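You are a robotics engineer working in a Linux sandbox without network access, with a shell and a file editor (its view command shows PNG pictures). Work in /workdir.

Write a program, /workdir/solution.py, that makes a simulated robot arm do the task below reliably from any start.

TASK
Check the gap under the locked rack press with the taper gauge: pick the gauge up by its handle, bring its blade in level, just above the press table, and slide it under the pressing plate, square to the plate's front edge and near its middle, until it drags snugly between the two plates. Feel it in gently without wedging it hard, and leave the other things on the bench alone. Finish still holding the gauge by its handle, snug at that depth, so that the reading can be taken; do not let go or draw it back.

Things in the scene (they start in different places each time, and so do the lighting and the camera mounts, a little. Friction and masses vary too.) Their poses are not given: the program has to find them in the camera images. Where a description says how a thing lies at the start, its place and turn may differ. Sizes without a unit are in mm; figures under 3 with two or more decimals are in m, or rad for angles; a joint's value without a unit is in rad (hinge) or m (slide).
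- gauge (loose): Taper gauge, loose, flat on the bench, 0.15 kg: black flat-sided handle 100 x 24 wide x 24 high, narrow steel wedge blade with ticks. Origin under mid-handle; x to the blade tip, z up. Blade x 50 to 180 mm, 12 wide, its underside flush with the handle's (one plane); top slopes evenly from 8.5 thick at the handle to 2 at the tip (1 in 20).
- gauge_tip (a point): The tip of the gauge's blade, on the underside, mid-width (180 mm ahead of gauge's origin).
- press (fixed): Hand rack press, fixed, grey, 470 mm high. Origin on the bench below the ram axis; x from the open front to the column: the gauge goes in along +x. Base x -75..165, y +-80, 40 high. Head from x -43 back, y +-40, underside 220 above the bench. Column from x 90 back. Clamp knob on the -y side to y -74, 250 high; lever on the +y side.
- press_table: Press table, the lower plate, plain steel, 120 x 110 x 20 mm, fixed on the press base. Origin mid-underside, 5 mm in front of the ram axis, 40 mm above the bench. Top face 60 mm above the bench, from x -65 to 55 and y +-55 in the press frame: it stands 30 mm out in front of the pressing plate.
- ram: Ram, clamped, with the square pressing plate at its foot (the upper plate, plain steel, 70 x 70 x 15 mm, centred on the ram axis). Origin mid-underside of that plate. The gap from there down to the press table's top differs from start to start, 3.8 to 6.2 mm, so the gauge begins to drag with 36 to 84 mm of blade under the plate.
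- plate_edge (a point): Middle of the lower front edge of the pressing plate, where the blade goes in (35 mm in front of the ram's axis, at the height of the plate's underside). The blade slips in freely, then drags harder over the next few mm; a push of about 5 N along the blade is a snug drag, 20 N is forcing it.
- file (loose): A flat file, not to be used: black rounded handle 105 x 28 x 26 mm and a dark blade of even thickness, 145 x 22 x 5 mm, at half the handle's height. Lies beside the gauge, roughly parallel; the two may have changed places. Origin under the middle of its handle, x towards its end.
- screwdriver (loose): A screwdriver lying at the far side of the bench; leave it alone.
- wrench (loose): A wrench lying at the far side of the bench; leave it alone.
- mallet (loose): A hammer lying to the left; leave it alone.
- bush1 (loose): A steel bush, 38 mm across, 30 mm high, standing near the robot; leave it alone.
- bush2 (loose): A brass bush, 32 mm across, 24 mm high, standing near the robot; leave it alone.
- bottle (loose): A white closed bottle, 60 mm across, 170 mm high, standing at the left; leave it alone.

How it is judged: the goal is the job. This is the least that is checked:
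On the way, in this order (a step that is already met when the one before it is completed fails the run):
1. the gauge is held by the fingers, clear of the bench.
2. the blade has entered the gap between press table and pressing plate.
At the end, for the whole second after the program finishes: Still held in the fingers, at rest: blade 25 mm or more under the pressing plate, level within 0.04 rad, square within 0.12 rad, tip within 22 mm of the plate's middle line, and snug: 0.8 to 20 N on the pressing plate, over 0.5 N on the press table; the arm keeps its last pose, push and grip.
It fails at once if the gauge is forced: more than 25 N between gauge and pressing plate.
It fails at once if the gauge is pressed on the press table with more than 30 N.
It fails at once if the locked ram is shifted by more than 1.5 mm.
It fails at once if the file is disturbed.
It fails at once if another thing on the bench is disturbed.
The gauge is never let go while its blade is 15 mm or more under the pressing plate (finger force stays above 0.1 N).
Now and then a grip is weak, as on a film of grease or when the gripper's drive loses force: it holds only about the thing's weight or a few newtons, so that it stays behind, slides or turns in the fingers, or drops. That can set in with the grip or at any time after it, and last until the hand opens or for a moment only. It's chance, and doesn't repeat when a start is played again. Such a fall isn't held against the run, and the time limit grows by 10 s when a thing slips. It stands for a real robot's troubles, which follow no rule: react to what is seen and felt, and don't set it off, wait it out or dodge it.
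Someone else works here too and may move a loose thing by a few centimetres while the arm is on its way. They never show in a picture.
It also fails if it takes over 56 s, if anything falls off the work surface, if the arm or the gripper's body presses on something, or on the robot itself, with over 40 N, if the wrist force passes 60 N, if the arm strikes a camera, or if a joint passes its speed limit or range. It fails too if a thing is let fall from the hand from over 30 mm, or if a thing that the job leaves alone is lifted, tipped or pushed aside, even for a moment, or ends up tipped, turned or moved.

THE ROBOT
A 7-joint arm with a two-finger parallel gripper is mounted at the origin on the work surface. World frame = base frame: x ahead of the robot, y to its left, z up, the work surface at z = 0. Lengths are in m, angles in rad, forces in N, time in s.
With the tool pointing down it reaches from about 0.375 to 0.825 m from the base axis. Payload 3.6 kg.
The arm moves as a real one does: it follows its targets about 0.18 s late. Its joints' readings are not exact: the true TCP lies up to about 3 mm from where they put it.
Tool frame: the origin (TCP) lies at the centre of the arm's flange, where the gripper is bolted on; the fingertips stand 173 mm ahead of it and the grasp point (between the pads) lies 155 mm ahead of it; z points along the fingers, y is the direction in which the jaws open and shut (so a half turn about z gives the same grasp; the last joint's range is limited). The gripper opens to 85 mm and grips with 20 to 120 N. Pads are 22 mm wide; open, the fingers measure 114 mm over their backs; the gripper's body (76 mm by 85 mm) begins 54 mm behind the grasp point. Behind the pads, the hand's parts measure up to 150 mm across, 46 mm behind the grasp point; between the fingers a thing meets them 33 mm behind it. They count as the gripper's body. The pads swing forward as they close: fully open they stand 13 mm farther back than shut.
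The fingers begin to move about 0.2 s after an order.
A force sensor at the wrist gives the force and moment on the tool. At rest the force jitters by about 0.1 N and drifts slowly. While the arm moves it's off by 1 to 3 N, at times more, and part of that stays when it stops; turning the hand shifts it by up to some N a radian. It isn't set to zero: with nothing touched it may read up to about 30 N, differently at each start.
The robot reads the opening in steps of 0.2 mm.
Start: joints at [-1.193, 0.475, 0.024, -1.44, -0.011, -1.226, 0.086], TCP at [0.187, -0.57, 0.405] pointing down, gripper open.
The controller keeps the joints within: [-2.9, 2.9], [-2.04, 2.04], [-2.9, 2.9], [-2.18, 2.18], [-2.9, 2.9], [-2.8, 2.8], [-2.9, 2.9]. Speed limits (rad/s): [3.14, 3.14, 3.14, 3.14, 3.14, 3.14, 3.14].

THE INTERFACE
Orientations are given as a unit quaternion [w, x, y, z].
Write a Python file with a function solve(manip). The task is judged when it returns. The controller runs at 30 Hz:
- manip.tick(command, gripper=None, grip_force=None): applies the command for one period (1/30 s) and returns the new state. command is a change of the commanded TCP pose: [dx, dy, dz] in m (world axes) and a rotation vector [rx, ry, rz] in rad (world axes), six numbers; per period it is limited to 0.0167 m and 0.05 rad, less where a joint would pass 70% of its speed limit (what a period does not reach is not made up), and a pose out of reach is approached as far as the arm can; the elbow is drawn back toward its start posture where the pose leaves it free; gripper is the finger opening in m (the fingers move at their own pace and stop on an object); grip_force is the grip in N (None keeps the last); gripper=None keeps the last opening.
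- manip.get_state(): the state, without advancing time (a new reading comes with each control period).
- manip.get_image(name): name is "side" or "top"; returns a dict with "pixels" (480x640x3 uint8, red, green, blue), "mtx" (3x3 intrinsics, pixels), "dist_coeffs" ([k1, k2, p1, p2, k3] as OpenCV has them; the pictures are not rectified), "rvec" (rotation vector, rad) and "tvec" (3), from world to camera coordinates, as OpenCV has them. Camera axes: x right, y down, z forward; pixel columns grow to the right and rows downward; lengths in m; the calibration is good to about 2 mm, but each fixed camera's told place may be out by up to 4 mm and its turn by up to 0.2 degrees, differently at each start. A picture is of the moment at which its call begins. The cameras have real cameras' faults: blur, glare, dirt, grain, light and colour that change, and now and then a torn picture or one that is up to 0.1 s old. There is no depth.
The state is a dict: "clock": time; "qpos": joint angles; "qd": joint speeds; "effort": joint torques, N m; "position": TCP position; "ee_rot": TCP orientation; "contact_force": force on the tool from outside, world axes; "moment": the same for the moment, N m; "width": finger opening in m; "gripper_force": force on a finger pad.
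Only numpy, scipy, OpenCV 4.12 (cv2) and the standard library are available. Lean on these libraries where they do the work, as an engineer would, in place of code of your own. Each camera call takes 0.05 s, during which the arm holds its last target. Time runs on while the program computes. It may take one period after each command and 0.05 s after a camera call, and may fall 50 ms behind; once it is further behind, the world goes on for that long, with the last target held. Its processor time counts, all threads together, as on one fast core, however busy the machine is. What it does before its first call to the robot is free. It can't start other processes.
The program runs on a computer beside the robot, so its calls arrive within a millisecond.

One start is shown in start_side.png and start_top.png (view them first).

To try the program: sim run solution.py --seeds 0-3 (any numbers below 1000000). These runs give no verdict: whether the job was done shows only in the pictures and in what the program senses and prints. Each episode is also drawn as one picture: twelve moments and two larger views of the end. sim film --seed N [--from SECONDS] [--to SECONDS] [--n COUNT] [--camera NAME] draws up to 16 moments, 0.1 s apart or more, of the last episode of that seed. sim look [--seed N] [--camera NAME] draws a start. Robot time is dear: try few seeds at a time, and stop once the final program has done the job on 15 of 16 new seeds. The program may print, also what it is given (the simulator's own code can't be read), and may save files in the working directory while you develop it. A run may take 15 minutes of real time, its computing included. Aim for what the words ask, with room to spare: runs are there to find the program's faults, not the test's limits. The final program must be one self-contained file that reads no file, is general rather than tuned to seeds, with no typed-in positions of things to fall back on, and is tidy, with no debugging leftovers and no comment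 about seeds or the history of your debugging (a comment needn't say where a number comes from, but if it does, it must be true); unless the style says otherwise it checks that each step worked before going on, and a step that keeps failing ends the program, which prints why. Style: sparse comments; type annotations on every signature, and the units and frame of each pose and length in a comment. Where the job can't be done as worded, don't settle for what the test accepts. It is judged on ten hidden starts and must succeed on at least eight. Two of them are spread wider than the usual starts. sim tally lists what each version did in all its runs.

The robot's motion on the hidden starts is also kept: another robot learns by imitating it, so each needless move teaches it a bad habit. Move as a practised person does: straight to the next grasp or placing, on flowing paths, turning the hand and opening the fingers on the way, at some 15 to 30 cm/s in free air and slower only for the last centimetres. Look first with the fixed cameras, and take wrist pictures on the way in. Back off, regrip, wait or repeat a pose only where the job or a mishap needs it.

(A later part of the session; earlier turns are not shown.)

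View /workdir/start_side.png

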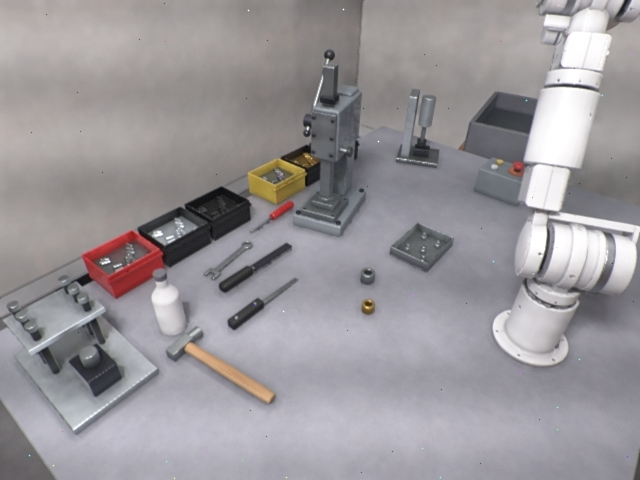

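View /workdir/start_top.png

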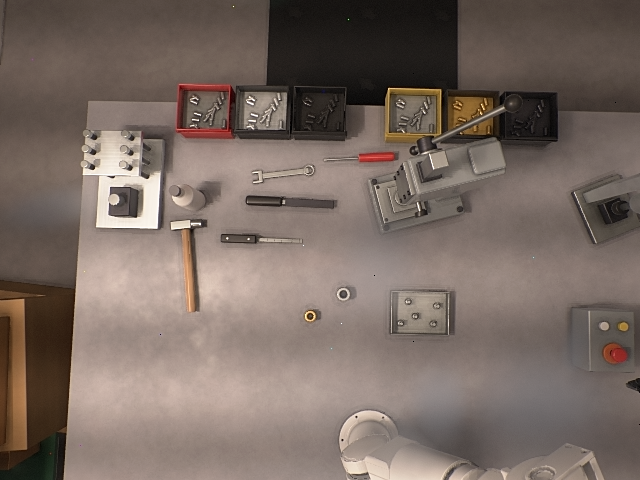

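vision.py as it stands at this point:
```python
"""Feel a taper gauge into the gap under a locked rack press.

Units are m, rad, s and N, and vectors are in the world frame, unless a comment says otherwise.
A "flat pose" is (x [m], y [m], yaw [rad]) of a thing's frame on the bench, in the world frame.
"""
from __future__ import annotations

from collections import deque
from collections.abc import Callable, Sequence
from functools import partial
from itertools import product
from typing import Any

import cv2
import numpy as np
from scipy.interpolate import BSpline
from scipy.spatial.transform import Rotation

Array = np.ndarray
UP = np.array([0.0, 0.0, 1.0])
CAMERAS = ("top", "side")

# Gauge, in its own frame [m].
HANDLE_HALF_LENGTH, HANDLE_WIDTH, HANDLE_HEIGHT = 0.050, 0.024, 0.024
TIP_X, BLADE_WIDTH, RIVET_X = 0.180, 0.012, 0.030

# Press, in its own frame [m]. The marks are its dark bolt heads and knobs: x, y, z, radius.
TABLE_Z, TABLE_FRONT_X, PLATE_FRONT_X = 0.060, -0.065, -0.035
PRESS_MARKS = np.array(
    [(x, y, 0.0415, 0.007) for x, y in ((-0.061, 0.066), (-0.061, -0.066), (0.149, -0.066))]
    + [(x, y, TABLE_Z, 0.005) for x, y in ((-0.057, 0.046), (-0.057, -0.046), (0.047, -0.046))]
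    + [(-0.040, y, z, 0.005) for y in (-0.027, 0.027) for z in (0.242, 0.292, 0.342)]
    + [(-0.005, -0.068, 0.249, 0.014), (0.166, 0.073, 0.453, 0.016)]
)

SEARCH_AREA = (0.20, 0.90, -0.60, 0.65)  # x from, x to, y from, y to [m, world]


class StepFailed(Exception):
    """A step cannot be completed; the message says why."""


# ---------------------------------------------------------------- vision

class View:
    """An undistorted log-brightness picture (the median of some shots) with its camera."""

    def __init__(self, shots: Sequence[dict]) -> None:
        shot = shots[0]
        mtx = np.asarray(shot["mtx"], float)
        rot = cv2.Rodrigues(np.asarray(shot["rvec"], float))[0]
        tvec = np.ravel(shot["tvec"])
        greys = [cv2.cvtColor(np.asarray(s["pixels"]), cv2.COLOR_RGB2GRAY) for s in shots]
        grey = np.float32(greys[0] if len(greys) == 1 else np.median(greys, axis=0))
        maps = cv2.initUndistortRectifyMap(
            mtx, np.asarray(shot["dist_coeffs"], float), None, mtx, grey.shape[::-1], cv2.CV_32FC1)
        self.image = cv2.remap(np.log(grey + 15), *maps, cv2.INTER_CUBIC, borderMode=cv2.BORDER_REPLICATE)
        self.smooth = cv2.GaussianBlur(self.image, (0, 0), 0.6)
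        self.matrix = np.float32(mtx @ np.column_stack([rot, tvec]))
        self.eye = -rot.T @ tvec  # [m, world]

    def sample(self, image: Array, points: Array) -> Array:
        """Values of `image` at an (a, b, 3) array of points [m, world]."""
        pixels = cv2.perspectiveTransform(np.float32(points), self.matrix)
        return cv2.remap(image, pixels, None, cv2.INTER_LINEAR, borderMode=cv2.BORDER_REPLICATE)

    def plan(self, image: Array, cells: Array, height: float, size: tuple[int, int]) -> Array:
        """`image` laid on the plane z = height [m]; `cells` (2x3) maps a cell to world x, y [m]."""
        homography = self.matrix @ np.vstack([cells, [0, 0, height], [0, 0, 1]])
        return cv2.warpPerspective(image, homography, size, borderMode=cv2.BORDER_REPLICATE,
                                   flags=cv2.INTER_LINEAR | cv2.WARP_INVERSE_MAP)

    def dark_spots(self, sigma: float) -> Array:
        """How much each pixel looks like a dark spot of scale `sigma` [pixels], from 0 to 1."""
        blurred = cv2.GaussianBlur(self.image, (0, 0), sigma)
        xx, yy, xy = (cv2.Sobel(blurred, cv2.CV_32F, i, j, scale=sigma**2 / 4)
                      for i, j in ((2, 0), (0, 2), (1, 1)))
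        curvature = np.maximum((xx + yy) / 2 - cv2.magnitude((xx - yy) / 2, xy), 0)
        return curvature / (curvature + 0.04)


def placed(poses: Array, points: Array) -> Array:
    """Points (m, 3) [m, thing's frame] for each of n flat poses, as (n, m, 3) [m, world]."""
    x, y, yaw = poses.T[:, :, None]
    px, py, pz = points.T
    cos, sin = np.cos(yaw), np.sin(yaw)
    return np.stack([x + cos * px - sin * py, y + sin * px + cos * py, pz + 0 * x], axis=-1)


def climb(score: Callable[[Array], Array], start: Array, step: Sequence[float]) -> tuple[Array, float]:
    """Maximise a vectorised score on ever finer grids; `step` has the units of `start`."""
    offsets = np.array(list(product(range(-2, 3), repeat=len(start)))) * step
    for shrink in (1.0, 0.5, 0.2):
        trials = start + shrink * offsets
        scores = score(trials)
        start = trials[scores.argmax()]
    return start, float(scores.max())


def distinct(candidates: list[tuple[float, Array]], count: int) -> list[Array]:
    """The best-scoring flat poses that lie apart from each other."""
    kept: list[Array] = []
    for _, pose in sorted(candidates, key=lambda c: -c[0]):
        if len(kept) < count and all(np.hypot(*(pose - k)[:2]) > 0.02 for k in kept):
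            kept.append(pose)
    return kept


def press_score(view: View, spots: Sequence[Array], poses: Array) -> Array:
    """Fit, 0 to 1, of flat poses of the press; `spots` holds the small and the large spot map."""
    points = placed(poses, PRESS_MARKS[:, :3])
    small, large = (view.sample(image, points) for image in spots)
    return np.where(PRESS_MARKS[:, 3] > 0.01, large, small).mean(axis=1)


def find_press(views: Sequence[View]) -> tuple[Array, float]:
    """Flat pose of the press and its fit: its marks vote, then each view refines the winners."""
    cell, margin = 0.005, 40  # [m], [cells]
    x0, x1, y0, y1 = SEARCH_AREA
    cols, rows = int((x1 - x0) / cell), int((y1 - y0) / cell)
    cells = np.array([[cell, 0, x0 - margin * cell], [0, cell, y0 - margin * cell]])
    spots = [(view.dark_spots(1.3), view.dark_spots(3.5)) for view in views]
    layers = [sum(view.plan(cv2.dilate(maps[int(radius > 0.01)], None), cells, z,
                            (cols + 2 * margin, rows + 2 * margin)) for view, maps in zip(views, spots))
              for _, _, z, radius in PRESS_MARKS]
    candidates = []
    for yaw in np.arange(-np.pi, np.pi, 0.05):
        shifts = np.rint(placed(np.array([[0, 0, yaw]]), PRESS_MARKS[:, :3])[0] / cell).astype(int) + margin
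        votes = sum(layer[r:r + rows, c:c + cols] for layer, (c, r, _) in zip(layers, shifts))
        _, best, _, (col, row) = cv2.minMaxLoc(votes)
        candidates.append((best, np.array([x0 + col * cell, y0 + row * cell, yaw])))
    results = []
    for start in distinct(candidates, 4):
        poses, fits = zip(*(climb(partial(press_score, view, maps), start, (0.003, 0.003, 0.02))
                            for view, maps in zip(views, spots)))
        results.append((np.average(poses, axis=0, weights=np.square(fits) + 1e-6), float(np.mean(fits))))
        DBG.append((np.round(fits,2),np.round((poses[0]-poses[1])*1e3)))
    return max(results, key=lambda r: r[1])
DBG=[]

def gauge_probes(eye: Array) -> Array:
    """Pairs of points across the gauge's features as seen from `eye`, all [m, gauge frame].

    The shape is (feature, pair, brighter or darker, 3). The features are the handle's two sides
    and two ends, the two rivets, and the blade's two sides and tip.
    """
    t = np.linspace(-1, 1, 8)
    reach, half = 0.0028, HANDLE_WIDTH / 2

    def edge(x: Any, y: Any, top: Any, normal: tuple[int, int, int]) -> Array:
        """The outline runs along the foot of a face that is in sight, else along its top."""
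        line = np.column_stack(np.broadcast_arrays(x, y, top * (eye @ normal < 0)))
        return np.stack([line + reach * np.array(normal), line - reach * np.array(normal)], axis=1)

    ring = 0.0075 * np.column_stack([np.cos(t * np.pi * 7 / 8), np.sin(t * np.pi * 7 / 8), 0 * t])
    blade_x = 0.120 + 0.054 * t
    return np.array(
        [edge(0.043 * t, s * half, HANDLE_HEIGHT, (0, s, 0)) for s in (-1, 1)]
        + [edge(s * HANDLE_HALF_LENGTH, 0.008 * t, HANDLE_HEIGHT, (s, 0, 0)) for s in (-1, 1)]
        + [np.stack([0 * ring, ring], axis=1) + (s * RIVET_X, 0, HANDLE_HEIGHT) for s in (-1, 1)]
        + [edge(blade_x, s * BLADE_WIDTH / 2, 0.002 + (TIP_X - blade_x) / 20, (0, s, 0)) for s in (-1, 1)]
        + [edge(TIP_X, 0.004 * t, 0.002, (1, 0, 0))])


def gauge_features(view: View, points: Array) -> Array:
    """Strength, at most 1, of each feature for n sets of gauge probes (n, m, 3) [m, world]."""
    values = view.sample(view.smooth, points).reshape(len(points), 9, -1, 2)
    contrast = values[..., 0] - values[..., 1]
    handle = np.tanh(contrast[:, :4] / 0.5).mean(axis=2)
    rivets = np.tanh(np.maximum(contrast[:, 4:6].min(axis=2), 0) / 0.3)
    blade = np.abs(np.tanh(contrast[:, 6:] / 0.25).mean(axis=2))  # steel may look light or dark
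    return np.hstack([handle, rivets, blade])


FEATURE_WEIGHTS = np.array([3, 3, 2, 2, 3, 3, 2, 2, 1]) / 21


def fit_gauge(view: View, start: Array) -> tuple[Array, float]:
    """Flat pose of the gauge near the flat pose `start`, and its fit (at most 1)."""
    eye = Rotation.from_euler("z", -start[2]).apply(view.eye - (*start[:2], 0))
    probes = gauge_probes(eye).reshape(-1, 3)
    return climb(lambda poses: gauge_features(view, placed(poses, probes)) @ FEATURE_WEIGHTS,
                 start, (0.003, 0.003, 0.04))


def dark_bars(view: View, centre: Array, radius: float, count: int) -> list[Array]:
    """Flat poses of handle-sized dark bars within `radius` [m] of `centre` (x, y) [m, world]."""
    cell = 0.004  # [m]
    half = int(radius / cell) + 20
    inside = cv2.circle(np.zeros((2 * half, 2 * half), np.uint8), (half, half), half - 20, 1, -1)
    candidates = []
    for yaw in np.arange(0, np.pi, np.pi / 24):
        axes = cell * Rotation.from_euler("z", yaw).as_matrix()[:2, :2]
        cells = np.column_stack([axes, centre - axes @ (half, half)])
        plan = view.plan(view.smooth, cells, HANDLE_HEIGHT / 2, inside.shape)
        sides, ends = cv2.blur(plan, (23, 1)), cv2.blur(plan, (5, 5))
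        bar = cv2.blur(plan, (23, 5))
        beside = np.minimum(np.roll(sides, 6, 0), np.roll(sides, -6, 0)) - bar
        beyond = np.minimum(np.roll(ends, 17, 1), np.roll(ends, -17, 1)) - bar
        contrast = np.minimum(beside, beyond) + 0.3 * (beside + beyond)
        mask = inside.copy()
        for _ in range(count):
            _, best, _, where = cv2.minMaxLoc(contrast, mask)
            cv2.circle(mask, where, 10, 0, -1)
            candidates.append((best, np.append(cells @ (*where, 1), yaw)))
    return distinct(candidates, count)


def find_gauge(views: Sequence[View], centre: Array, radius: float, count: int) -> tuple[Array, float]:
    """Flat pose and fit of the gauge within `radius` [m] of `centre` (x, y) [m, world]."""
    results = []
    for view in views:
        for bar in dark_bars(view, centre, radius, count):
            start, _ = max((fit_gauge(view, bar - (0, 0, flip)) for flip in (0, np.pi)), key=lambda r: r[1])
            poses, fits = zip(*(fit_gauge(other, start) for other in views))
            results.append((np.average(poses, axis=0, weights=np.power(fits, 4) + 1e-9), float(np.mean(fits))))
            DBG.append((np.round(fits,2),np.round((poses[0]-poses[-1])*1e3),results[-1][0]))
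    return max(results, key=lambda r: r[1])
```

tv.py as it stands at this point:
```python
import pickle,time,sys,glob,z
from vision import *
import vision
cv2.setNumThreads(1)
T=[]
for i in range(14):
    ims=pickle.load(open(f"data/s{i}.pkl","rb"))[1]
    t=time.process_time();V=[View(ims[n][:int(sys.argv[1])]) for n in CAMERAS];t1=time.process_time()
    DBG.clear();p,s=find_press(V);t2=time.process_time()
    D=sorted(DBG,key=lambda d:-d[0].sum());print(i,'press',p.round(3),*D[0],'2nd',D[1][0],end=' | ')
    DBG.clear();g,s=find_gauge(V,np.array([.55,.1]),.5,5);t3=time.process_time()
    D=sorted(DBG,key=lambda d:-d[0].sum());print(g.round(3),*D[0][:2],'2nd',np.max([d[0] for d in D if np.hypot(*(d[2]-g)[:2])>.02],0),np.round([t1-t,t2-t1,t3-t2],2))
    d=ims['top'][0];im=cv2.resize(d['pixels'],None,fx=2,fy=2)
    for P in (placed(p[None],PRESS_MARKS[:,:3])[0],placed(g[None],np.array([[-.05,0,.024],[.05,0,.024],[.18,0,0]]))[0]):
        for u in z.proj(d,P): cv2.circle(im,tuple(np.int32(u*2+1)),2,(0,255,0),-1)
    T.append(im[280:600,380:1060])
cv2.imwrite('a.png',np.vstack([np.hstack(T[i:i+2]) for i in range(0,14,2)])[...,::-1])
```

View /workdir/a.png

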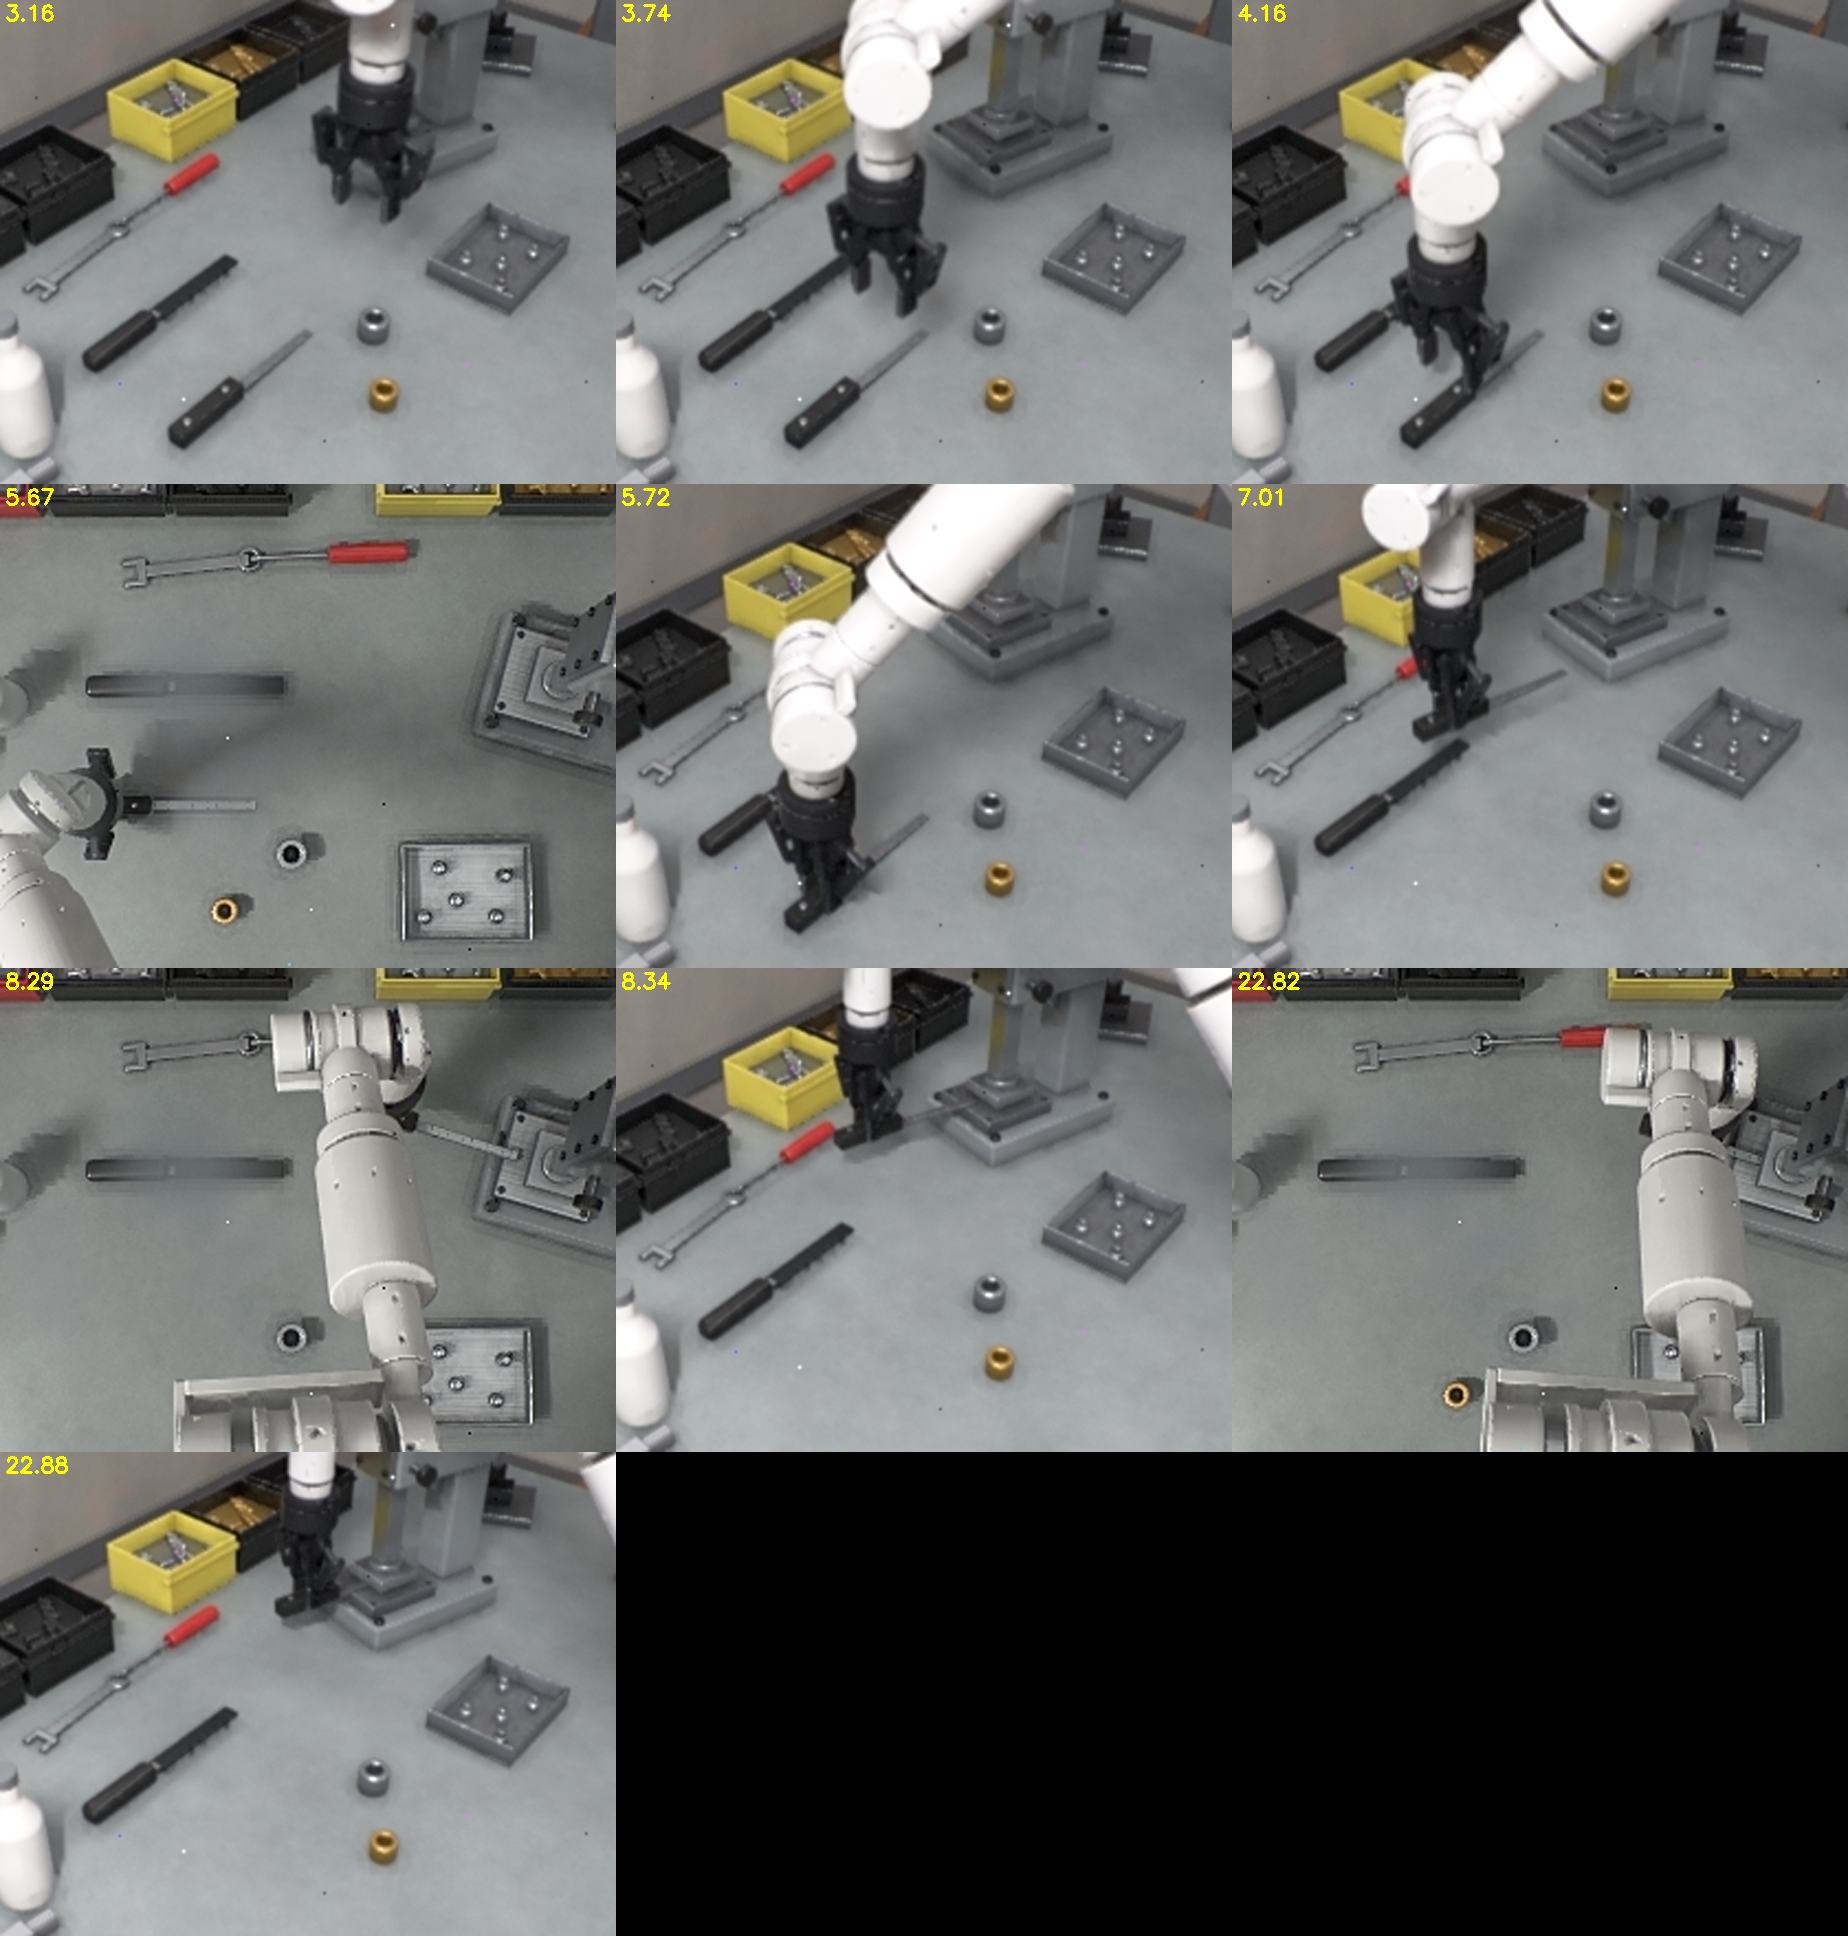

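```bash
cd /workdir; cat > k.py <<'E'
import pickle,numpy as np,cv2,z
from scipy.spatial.transform import Rotation as R
L,I=pickle.load(open("data/run0.pkl","rb"))
Q=np.array([s['qpos'] for s in L]);P=np.array([s['position'] for s in L]);print(Q[:260:20].round(2))
T=[]
for k in (2,4,7,8,9,5):
    n,s,im=I[k];p=s['position'];az=np.arctan2(p[1],p[0]);t=np.array([np.sin(az),-np.cos(az),0])
    c=z.proj(im,p+[0,0,.08])[0].astype(int);o=np.maximum(c-75,0)
    a=cv2.resize(im['pixels'][o[1]:o[1]+150,o[0]:o[0]+150],None,fx=4,fy=4,interpolation=cv2.INTER_CUBIC)
    for h,col in((0,(255,0,0)),(.05,(255,255,0)),(.1,(0,255,0)),(.15,(0,255,255)),(.2,(0,0,255))):
        for d in(-.08,-.04,0,.04,.06,.08):
            cv2.circle(a,tuple(np.int32((z.proj(im,p+t*d+[0,0,h])[0]-o+.5)*4)),2,col,-1)
    T.append(a)
cv2.imwrite('a.png',np.vstack([np.hstack(T[:3]),np.hstack(T[3:])])[...,::-1])
E
python3 k.py; sim film --seed 0 --from 1.6 --to 2.8 --n 4 --camera top
```

View /workdir/a.png

```text
[[-1.19  0.48  0.03 -1.44 -0.01 -1.22  0.08]
 [-1.06  0.37  0.01 -1.59 -0.01 -1.18  0.23]
 [-0.73  0.19  0.03 -1.85 -0.01 -1.1   0.64]
 [-0.38  0.1   0.13 -2.01 -0.01 -1.04  1.18]
 [-0.03  0.15  0.23 -2.04 -0.04 -0.96  1.75]
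 [ 0.31  0.35  0.25 -1.93 -0.11 -0.87  2.2 ]
 [ 0.53  0.61  0.19 -1.83 -0.16 -0.72  2.39]
 [ 0.57  0.66  0.14 -1.82 -0.13 -0.68  2.36]
 [ 0.6   0.66  0.1  -1.81 -0.09 -0.68  2.33]
 [ 0.5   0.59  0.08 -1.74 -0.05 -0.82  2.23]
 [ 0.22  0.65  0.03 -1.53 -0.02 -0.96  2.09]
 [ 0.04  0.75  0.05 -1.38 -0.03 -1.02  1.96]
 [ 0.02  0.76  0.05 -1.38 -0.04 -1.01  1.94]]
picture: /workdir/pics/part_0_0.png
```

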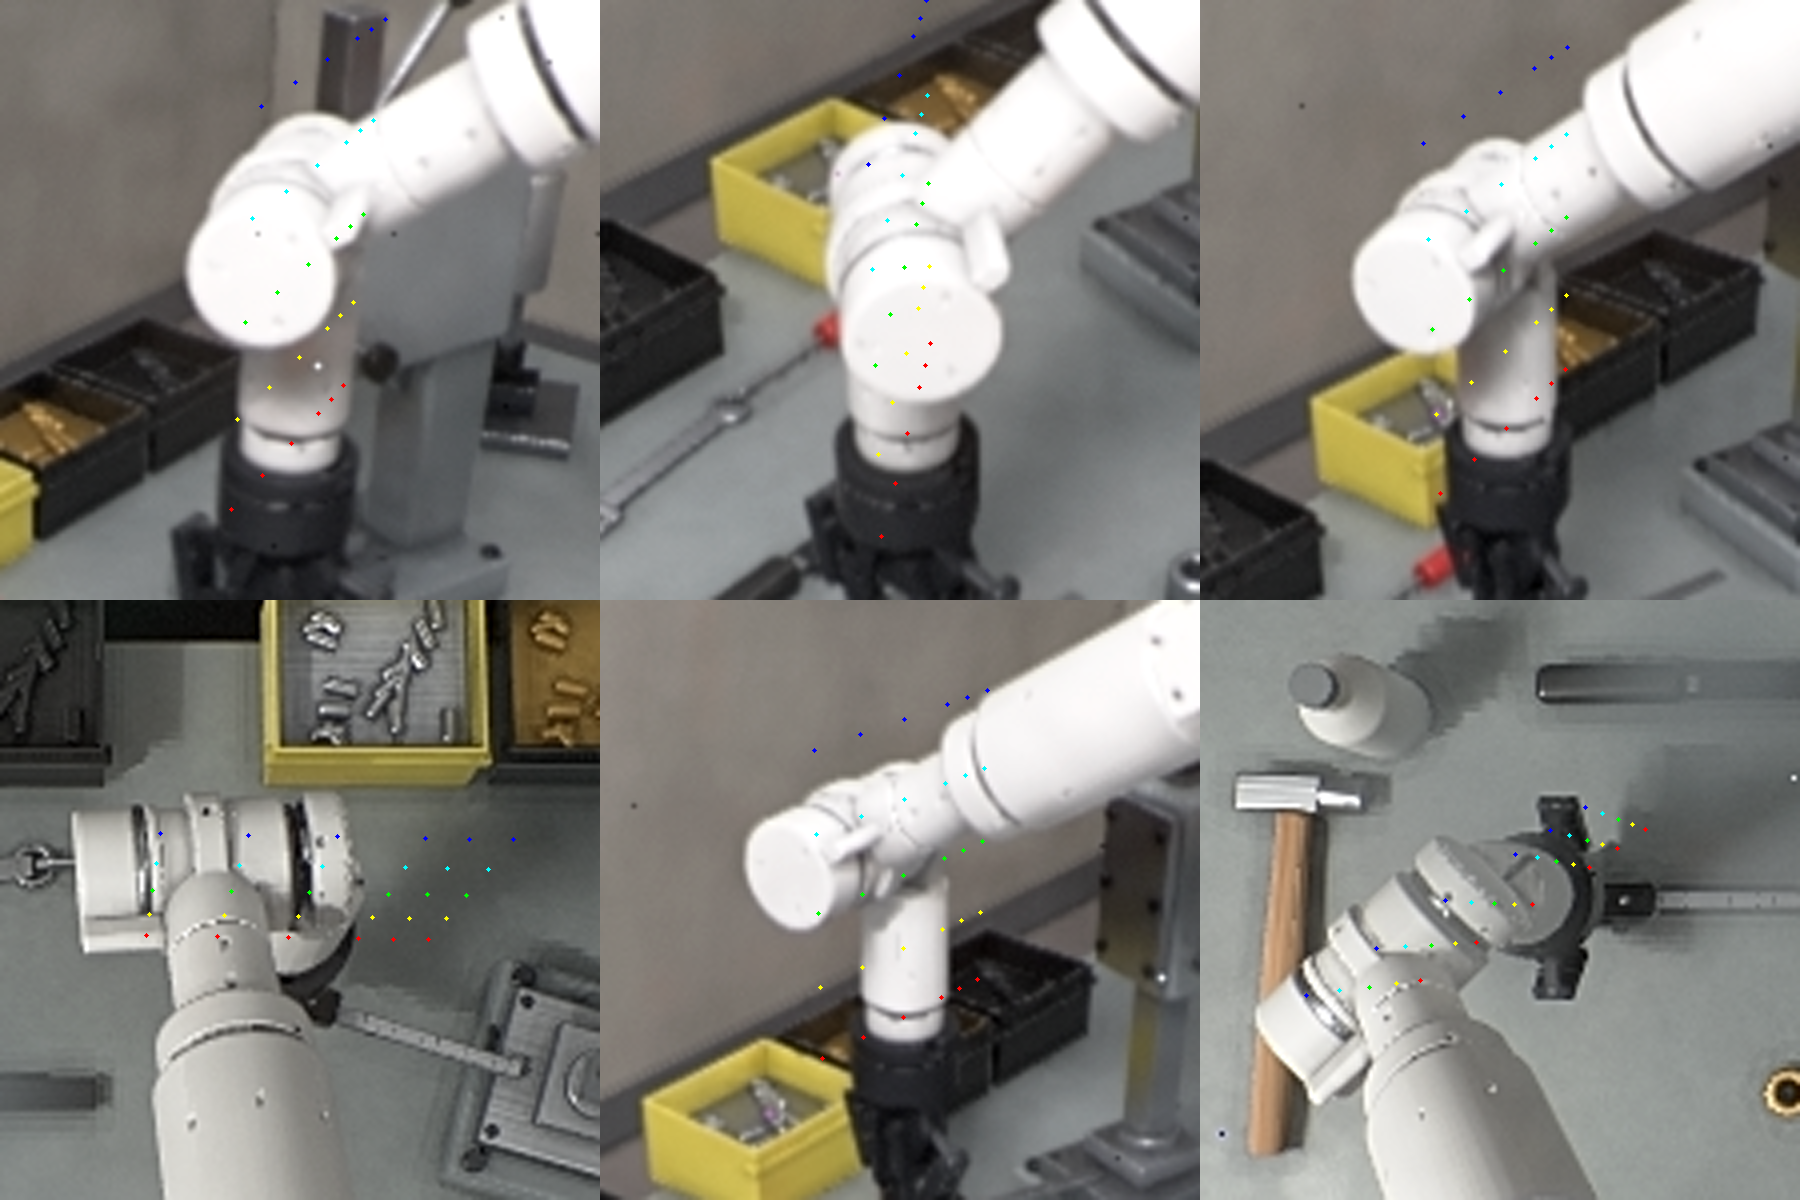

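```bash
cd /workdir; python3 - <<'E'
s=open('vision.py').read()
s=s.replace('''    def __init__(self, shots: Sequence[dict]) -> None:
        shot = shots[0]
''','''    def __init__(self, shot: dict, bias: Array) -> None:
        """`bias` [m, world] is how far from their agreed place this camera sees things."""
''').replace('picture (the median of some shots) with','picture with')
s=s.replace('''np.ravel(shot["tvec"])
        greys = [cv2.cvtColor(np.asarray(s["pixels"]), cv2.COLOR_RGB2GRAY) for s in shots]
        grey = np.float32(greys[0] if len(greys) == 1 else np.median(greys, axis=0))
''','''np.ravel(shot["tvec"]) + rot @ bias
        grey = np.float32(cv2.cvtColor(np.asarray(shot["pixels"]), cv2.COLOR_RGB2GRAY))
''')
s=s.replace('''def find_press(views: Sequence[View]) -> tuple[Array, float]:
    """Flat pose of the press and its fit: its marks vote, then each view refines the winners."""''','''def find_press(views: Sequence[View]) -> tuple[Array, Array]:
    """The press's flat pose and fit in each view: its marks vote, then the winners are refined."""''')
s=s.replace('''        results.append((np.average(poses, axis=0, weights=np.square(fits) + 1e-6), float(np.mean(fits))))
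        DBG.append((np.round(fits,2),np.round((poses[0]-poses[1])*1e3)))
    return max(results, key=lambda r: r[1])
DBG=[]
''','''        results.append((np.array(poses), np.array(fits)))
    return max(results, key=lambda r: r[1].sum())

''')
a=s.index('def gauge_features');b=s.index('def dark_bars')
s=s[:a]+'''def gauge_score(view: View, probes: Array, poses: Array) -> Array:
    """Fit, at most 1, of flat poses of the gauge, given its probes [m, gauge frame]."""
    values = view.sample(view.smooth, placed(poses, probes.reshape(-1, 3))).reshape(-1, *probes.shape[:3])
    contrast = values[..., 0] - values[..., 1]
    # Glare and dirt wash out all features alike, so contrast is relative to the handle's.
    contrast /= np.clip(contrast[:, :2].mean(axis=(1, 2)).max(), 0.3, 1.0)
    handle = np.tanh(contrast[:, :4] / 0.7).mean(axis=2)
    rivets = np.tanh(np.maximum(contrast[:, 4:6].min(axis=2), 0) / 0.25)
    blade = np.abs(np.tanh(contrast[:, 6:] / 0.3).mean(axis=2))  # steel may look light or dark
    return np.average(np.hstack([handle, rivets, blade]), axis=1, weights=(3, 3, 2, 2, 3, 3, 2, 2, 1))


def file_likeness(view: View, pose: Array) -> float:
    """0 for a slim, light blade at this flat pose; 1 for one as broad and dark as its handle."""
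    across = np.linspace(-0.028, 0.028, 21)
    points = np.array([(x, y, 0.01) for x in (-0.015, 0, 0.015, 0.10, 0.13, 0.16) for y in across])
    profiles = np.exp(view.sample(view.smooth, placed(pose[None], points))).reshape(2, 3, -1)
    bench = np.maximum(profiles[..., :2].mean(axis=2), profiles[..., -2:].mean(axis=2))
    shade = np.square(np.maximum(1 - profiles / bench[..., None], 0)).mean(axis=2)
    handle, blade = np.median(shade, axis=1)
    return float(np.clip((blade / (handle + 1e-6) - 0.3) / 0.3, 0, 1))


def fit_gauge(view: View, start: Array) -> tuple[Array, float]:
    """Flat pose of the gauge near the flat pose `start`, and its fit (at most 1)."""
    eye = Rotation.from_euler("z", -start[2]).apply(view.eye - (*start[:2], 0))
    pose, fit = climb(partial(gauge_score, view, gauge_probes(eye)), start, (0.003, 0.003, 0.04))
    return pose, fit * (1 - 0.5 * file_likeness(view, pose))


'''+s[b:s.index('def find_gauge')]+'''def find_gauge(views: Sequence[View], centre: Array, radius: float) -> tuple[Array, float]:
    """Flat pose and best fit of the gauge within `radius` [m] of `centre` (x, y) [m, world]."""
    results = []
    for view in views:
        for bar in dark_bars(view, centre, radius, 2 if radius < 0.1 else 5):
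            start, _ = max((fit_gauge(view, bar - (0, 0, flip)) for flip in (0, np.pi)), key=lambda r: r[1])
            results.append(tuple(zip(*(fit_gauge(other, start) for other in views))))
    poses, fits = max(results, key=lambda r: np.sum(np.power(r[1], 3)))
    DBG[:]=results
    return np.average(poses, axis=0, weights=trust(fits)), max(fits)


def trust(fits: Sequence[float]) -> Array:
    """Weights of views by their fits: equal for clear views, next to none for blocked ones."""
    return np.clip(np.array(fits) - (GOOD_FIT - 0.07), 1e-6, 0.1)
DBG=[]
'''
s=s.replace('''    ring = 0.0075 * np.column_stack([np.cos(t * np.pi * 7 / 8), np.sin(t * np.pi * 7 / 8), 0 * t])
''','''    ring = np.array([(sx * x, sy * y, 0) for x, y in ((0.009, 0.001), (0.007, 0.004))
                     for sx in (-1, 1) for sy in (-1, 1)])
''').replace('''[m, world]


class StepF''','''[m, world]
GOOD_FIT = 0.48


class StepF''')
open('vision.py','w').write(s)
E
cat > tv.py <<'E'
import pickle,time,sys,glob,z
from vision import *
cv2.setNumThreads(1)
Z=np.zeros(3)
for i in range(14):
  ims=pickle.load(open(f"data/s{i}.pkl","rb"))[1];A=[];B=[];G=[];PF=[];P=[]
  for k in range(5):
    V=[View(ims[n][k],Z) for n in CAMERAS]
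    p,f=find_press(V);PF.append(f);P.append(p)
    g,s=find_gauge(V,np.array([.55,.1]),.5)
    A.append(np.max([d[1] for d in DBG if np.hypot(*(d[0][0]-g)[:2])<.02],0));B.append(np.max([d[1] for d in DBG if np.hypot(*(d[0][0]-g)[:2])>.02],0));G.append(g)
  print(i,np.min(PF,0).round(2),(np.ptp(P,axis=0).max(0)*1e3).round(),g.round(3),(np.ptp(G,axis=0)*1e3).round(),np.min(A,0).round(2),np.max(B,0).round(2),[round(file_likeness(v,g),2) for v in V],'flip',[round(fit_gauge(v,g+(0,0,np.pi))[1],2) for v in V])
L,I=pickle.load(open("data/run0.pkl","rb"))
for n,s,im in I[1:7]:
    t=time.process_time();print(n,find_gauge([View(im,Z)],np.array([.465,.31]),.08),time.process_time()-t)
E
python3 tv.py
```

```text
0 [0.63 0.65] [0. 0. 0.] [ 0.466  0.312 -1.579] [0. 0. 0.] [0.87 0.9 ] [0.38 0.44] [0.0, 0.0] flip [0.73, 0.72]
1 [0.45 0.58] [ 1.  1. 14.] [ 0.666  0.216 -1.503] [0. 0. 8.] [0.93 0.82] [0.46 0.43] [0.0, 0.06] flip [0.72, 0.63]
2 [0.66 0.54] [1. 0. 6.] [ 0.592  0.185 -2.079] [0. 0. 4.] [0.83 0.84] [0.59 0.42] [0.0, 0.0] flip [0.71, 0.68]
3 [0.62 0.59] [0. 1. 8.] [ 0.51   0.317 -1.218] [0. 0. 8.] [0.88 0.91] [0.55 0.52] [0.0, 0.0] flip [0.73, 0.7]
4 [0.68 0.71] [ 1.  1. 16.] [ 0.56   0.227 -1.585] [0. 0. 4.] [0.92 0.91] [0.56 0.61] [0.0, 0.0] flip [0.73, 0.72]
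5 [0.65 0.58] [ 1.  1. 14.] [ 0.574  0.206 -2.059] [0. 0. 2.] [0.87 0.95] [0.39 0.43] [0.0, 0.0] flip [0.73, 0.76]
6 [0.68 0.62] [ 1.  1. 20.] [ 0.501  0.19  -1.374] [0. 0. 4.] [0.93 0.92] [0.58 0.47] [0.0, 0.0] flip [0.72, 0.7]
7 [0.71 0.63] [ 0.  1. 10.] [ 0.612  0.35  -1.22 ] [0. 0. 0.] [0.94 0.88] [0.48 0.49] [0.0, 0.0] flip [0.78, 0.78]
8 [0.72 0.71] [0. 0. 4.] [ 0.544  0.391 -1.875] [0. 0. 0.] [0.88 0.86] [0.51 0.46] [0.0, 0.0] flip [0.69, 0.72]
9 [0.6  0.56] [1. 0. 4.] [ 0.687  0.185 -1.73 ] [1. 1. 6.] [0.84 0.91] [0.55 0.44] [0.0, 0.0] flip [0.71, 0.71]
10 [0.53 0.5 ] [1. 0. 2.] [ 0.462  0.311 -1.646] [ 1.  0. 16.] [0.87 0.92] [0.48 0.44] [0.0, 0.0] flip [0.77, 0.74]
11 [0.57 0.63] [1. 1. 6.] [ 0.454  0.242 -1.081] [ 1.  0. 27.] [0.87 0.76] [0.53 0.39] [0.0, 0.0] flip [0.69, 0.7]
12 [0.69 0.59] [ 0.  1. 12.] [0.469 0.308 1.479] [ 124.  136. 2788.] [0.42 0.41] [0.48 0.49] [0.0, 0.0] flip [0.24, 0.31]
13 [0.61 0.58] [0. 0. 6.] [ 0.491  0.344 -1.291] [0. 0. 3.] [0.9  0.82] [0.61 0.44] [0.0, 0.0] flip [0.72, 0.7]
side (array([ 0.46111212,  0.31194367, -1.57589663]), 0.9025359551111857) 0.020384650000000448
side (array([ 0.46111212,  0.31194367, -1.57589663]), 0.8989147004627046) 0.015551490000000001
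side (array([ 0.46111212,  0.31254367, -1.57589663]), 0.8847126478240603) 0.01604541999999931
side (array([ 0.46087259,  0.31057055, -1.59659571]), 0.6177740267284244) 0.016981639999999132
top (array([ 0.49079899,  0.30451472, -2.26419449]), 0.4795485330479486) 0.0165400800000004
side (array([ 0.4623    ,  0.3121    , -1.58389663]), 0.7273130047888983) 0.016522309999999152
```

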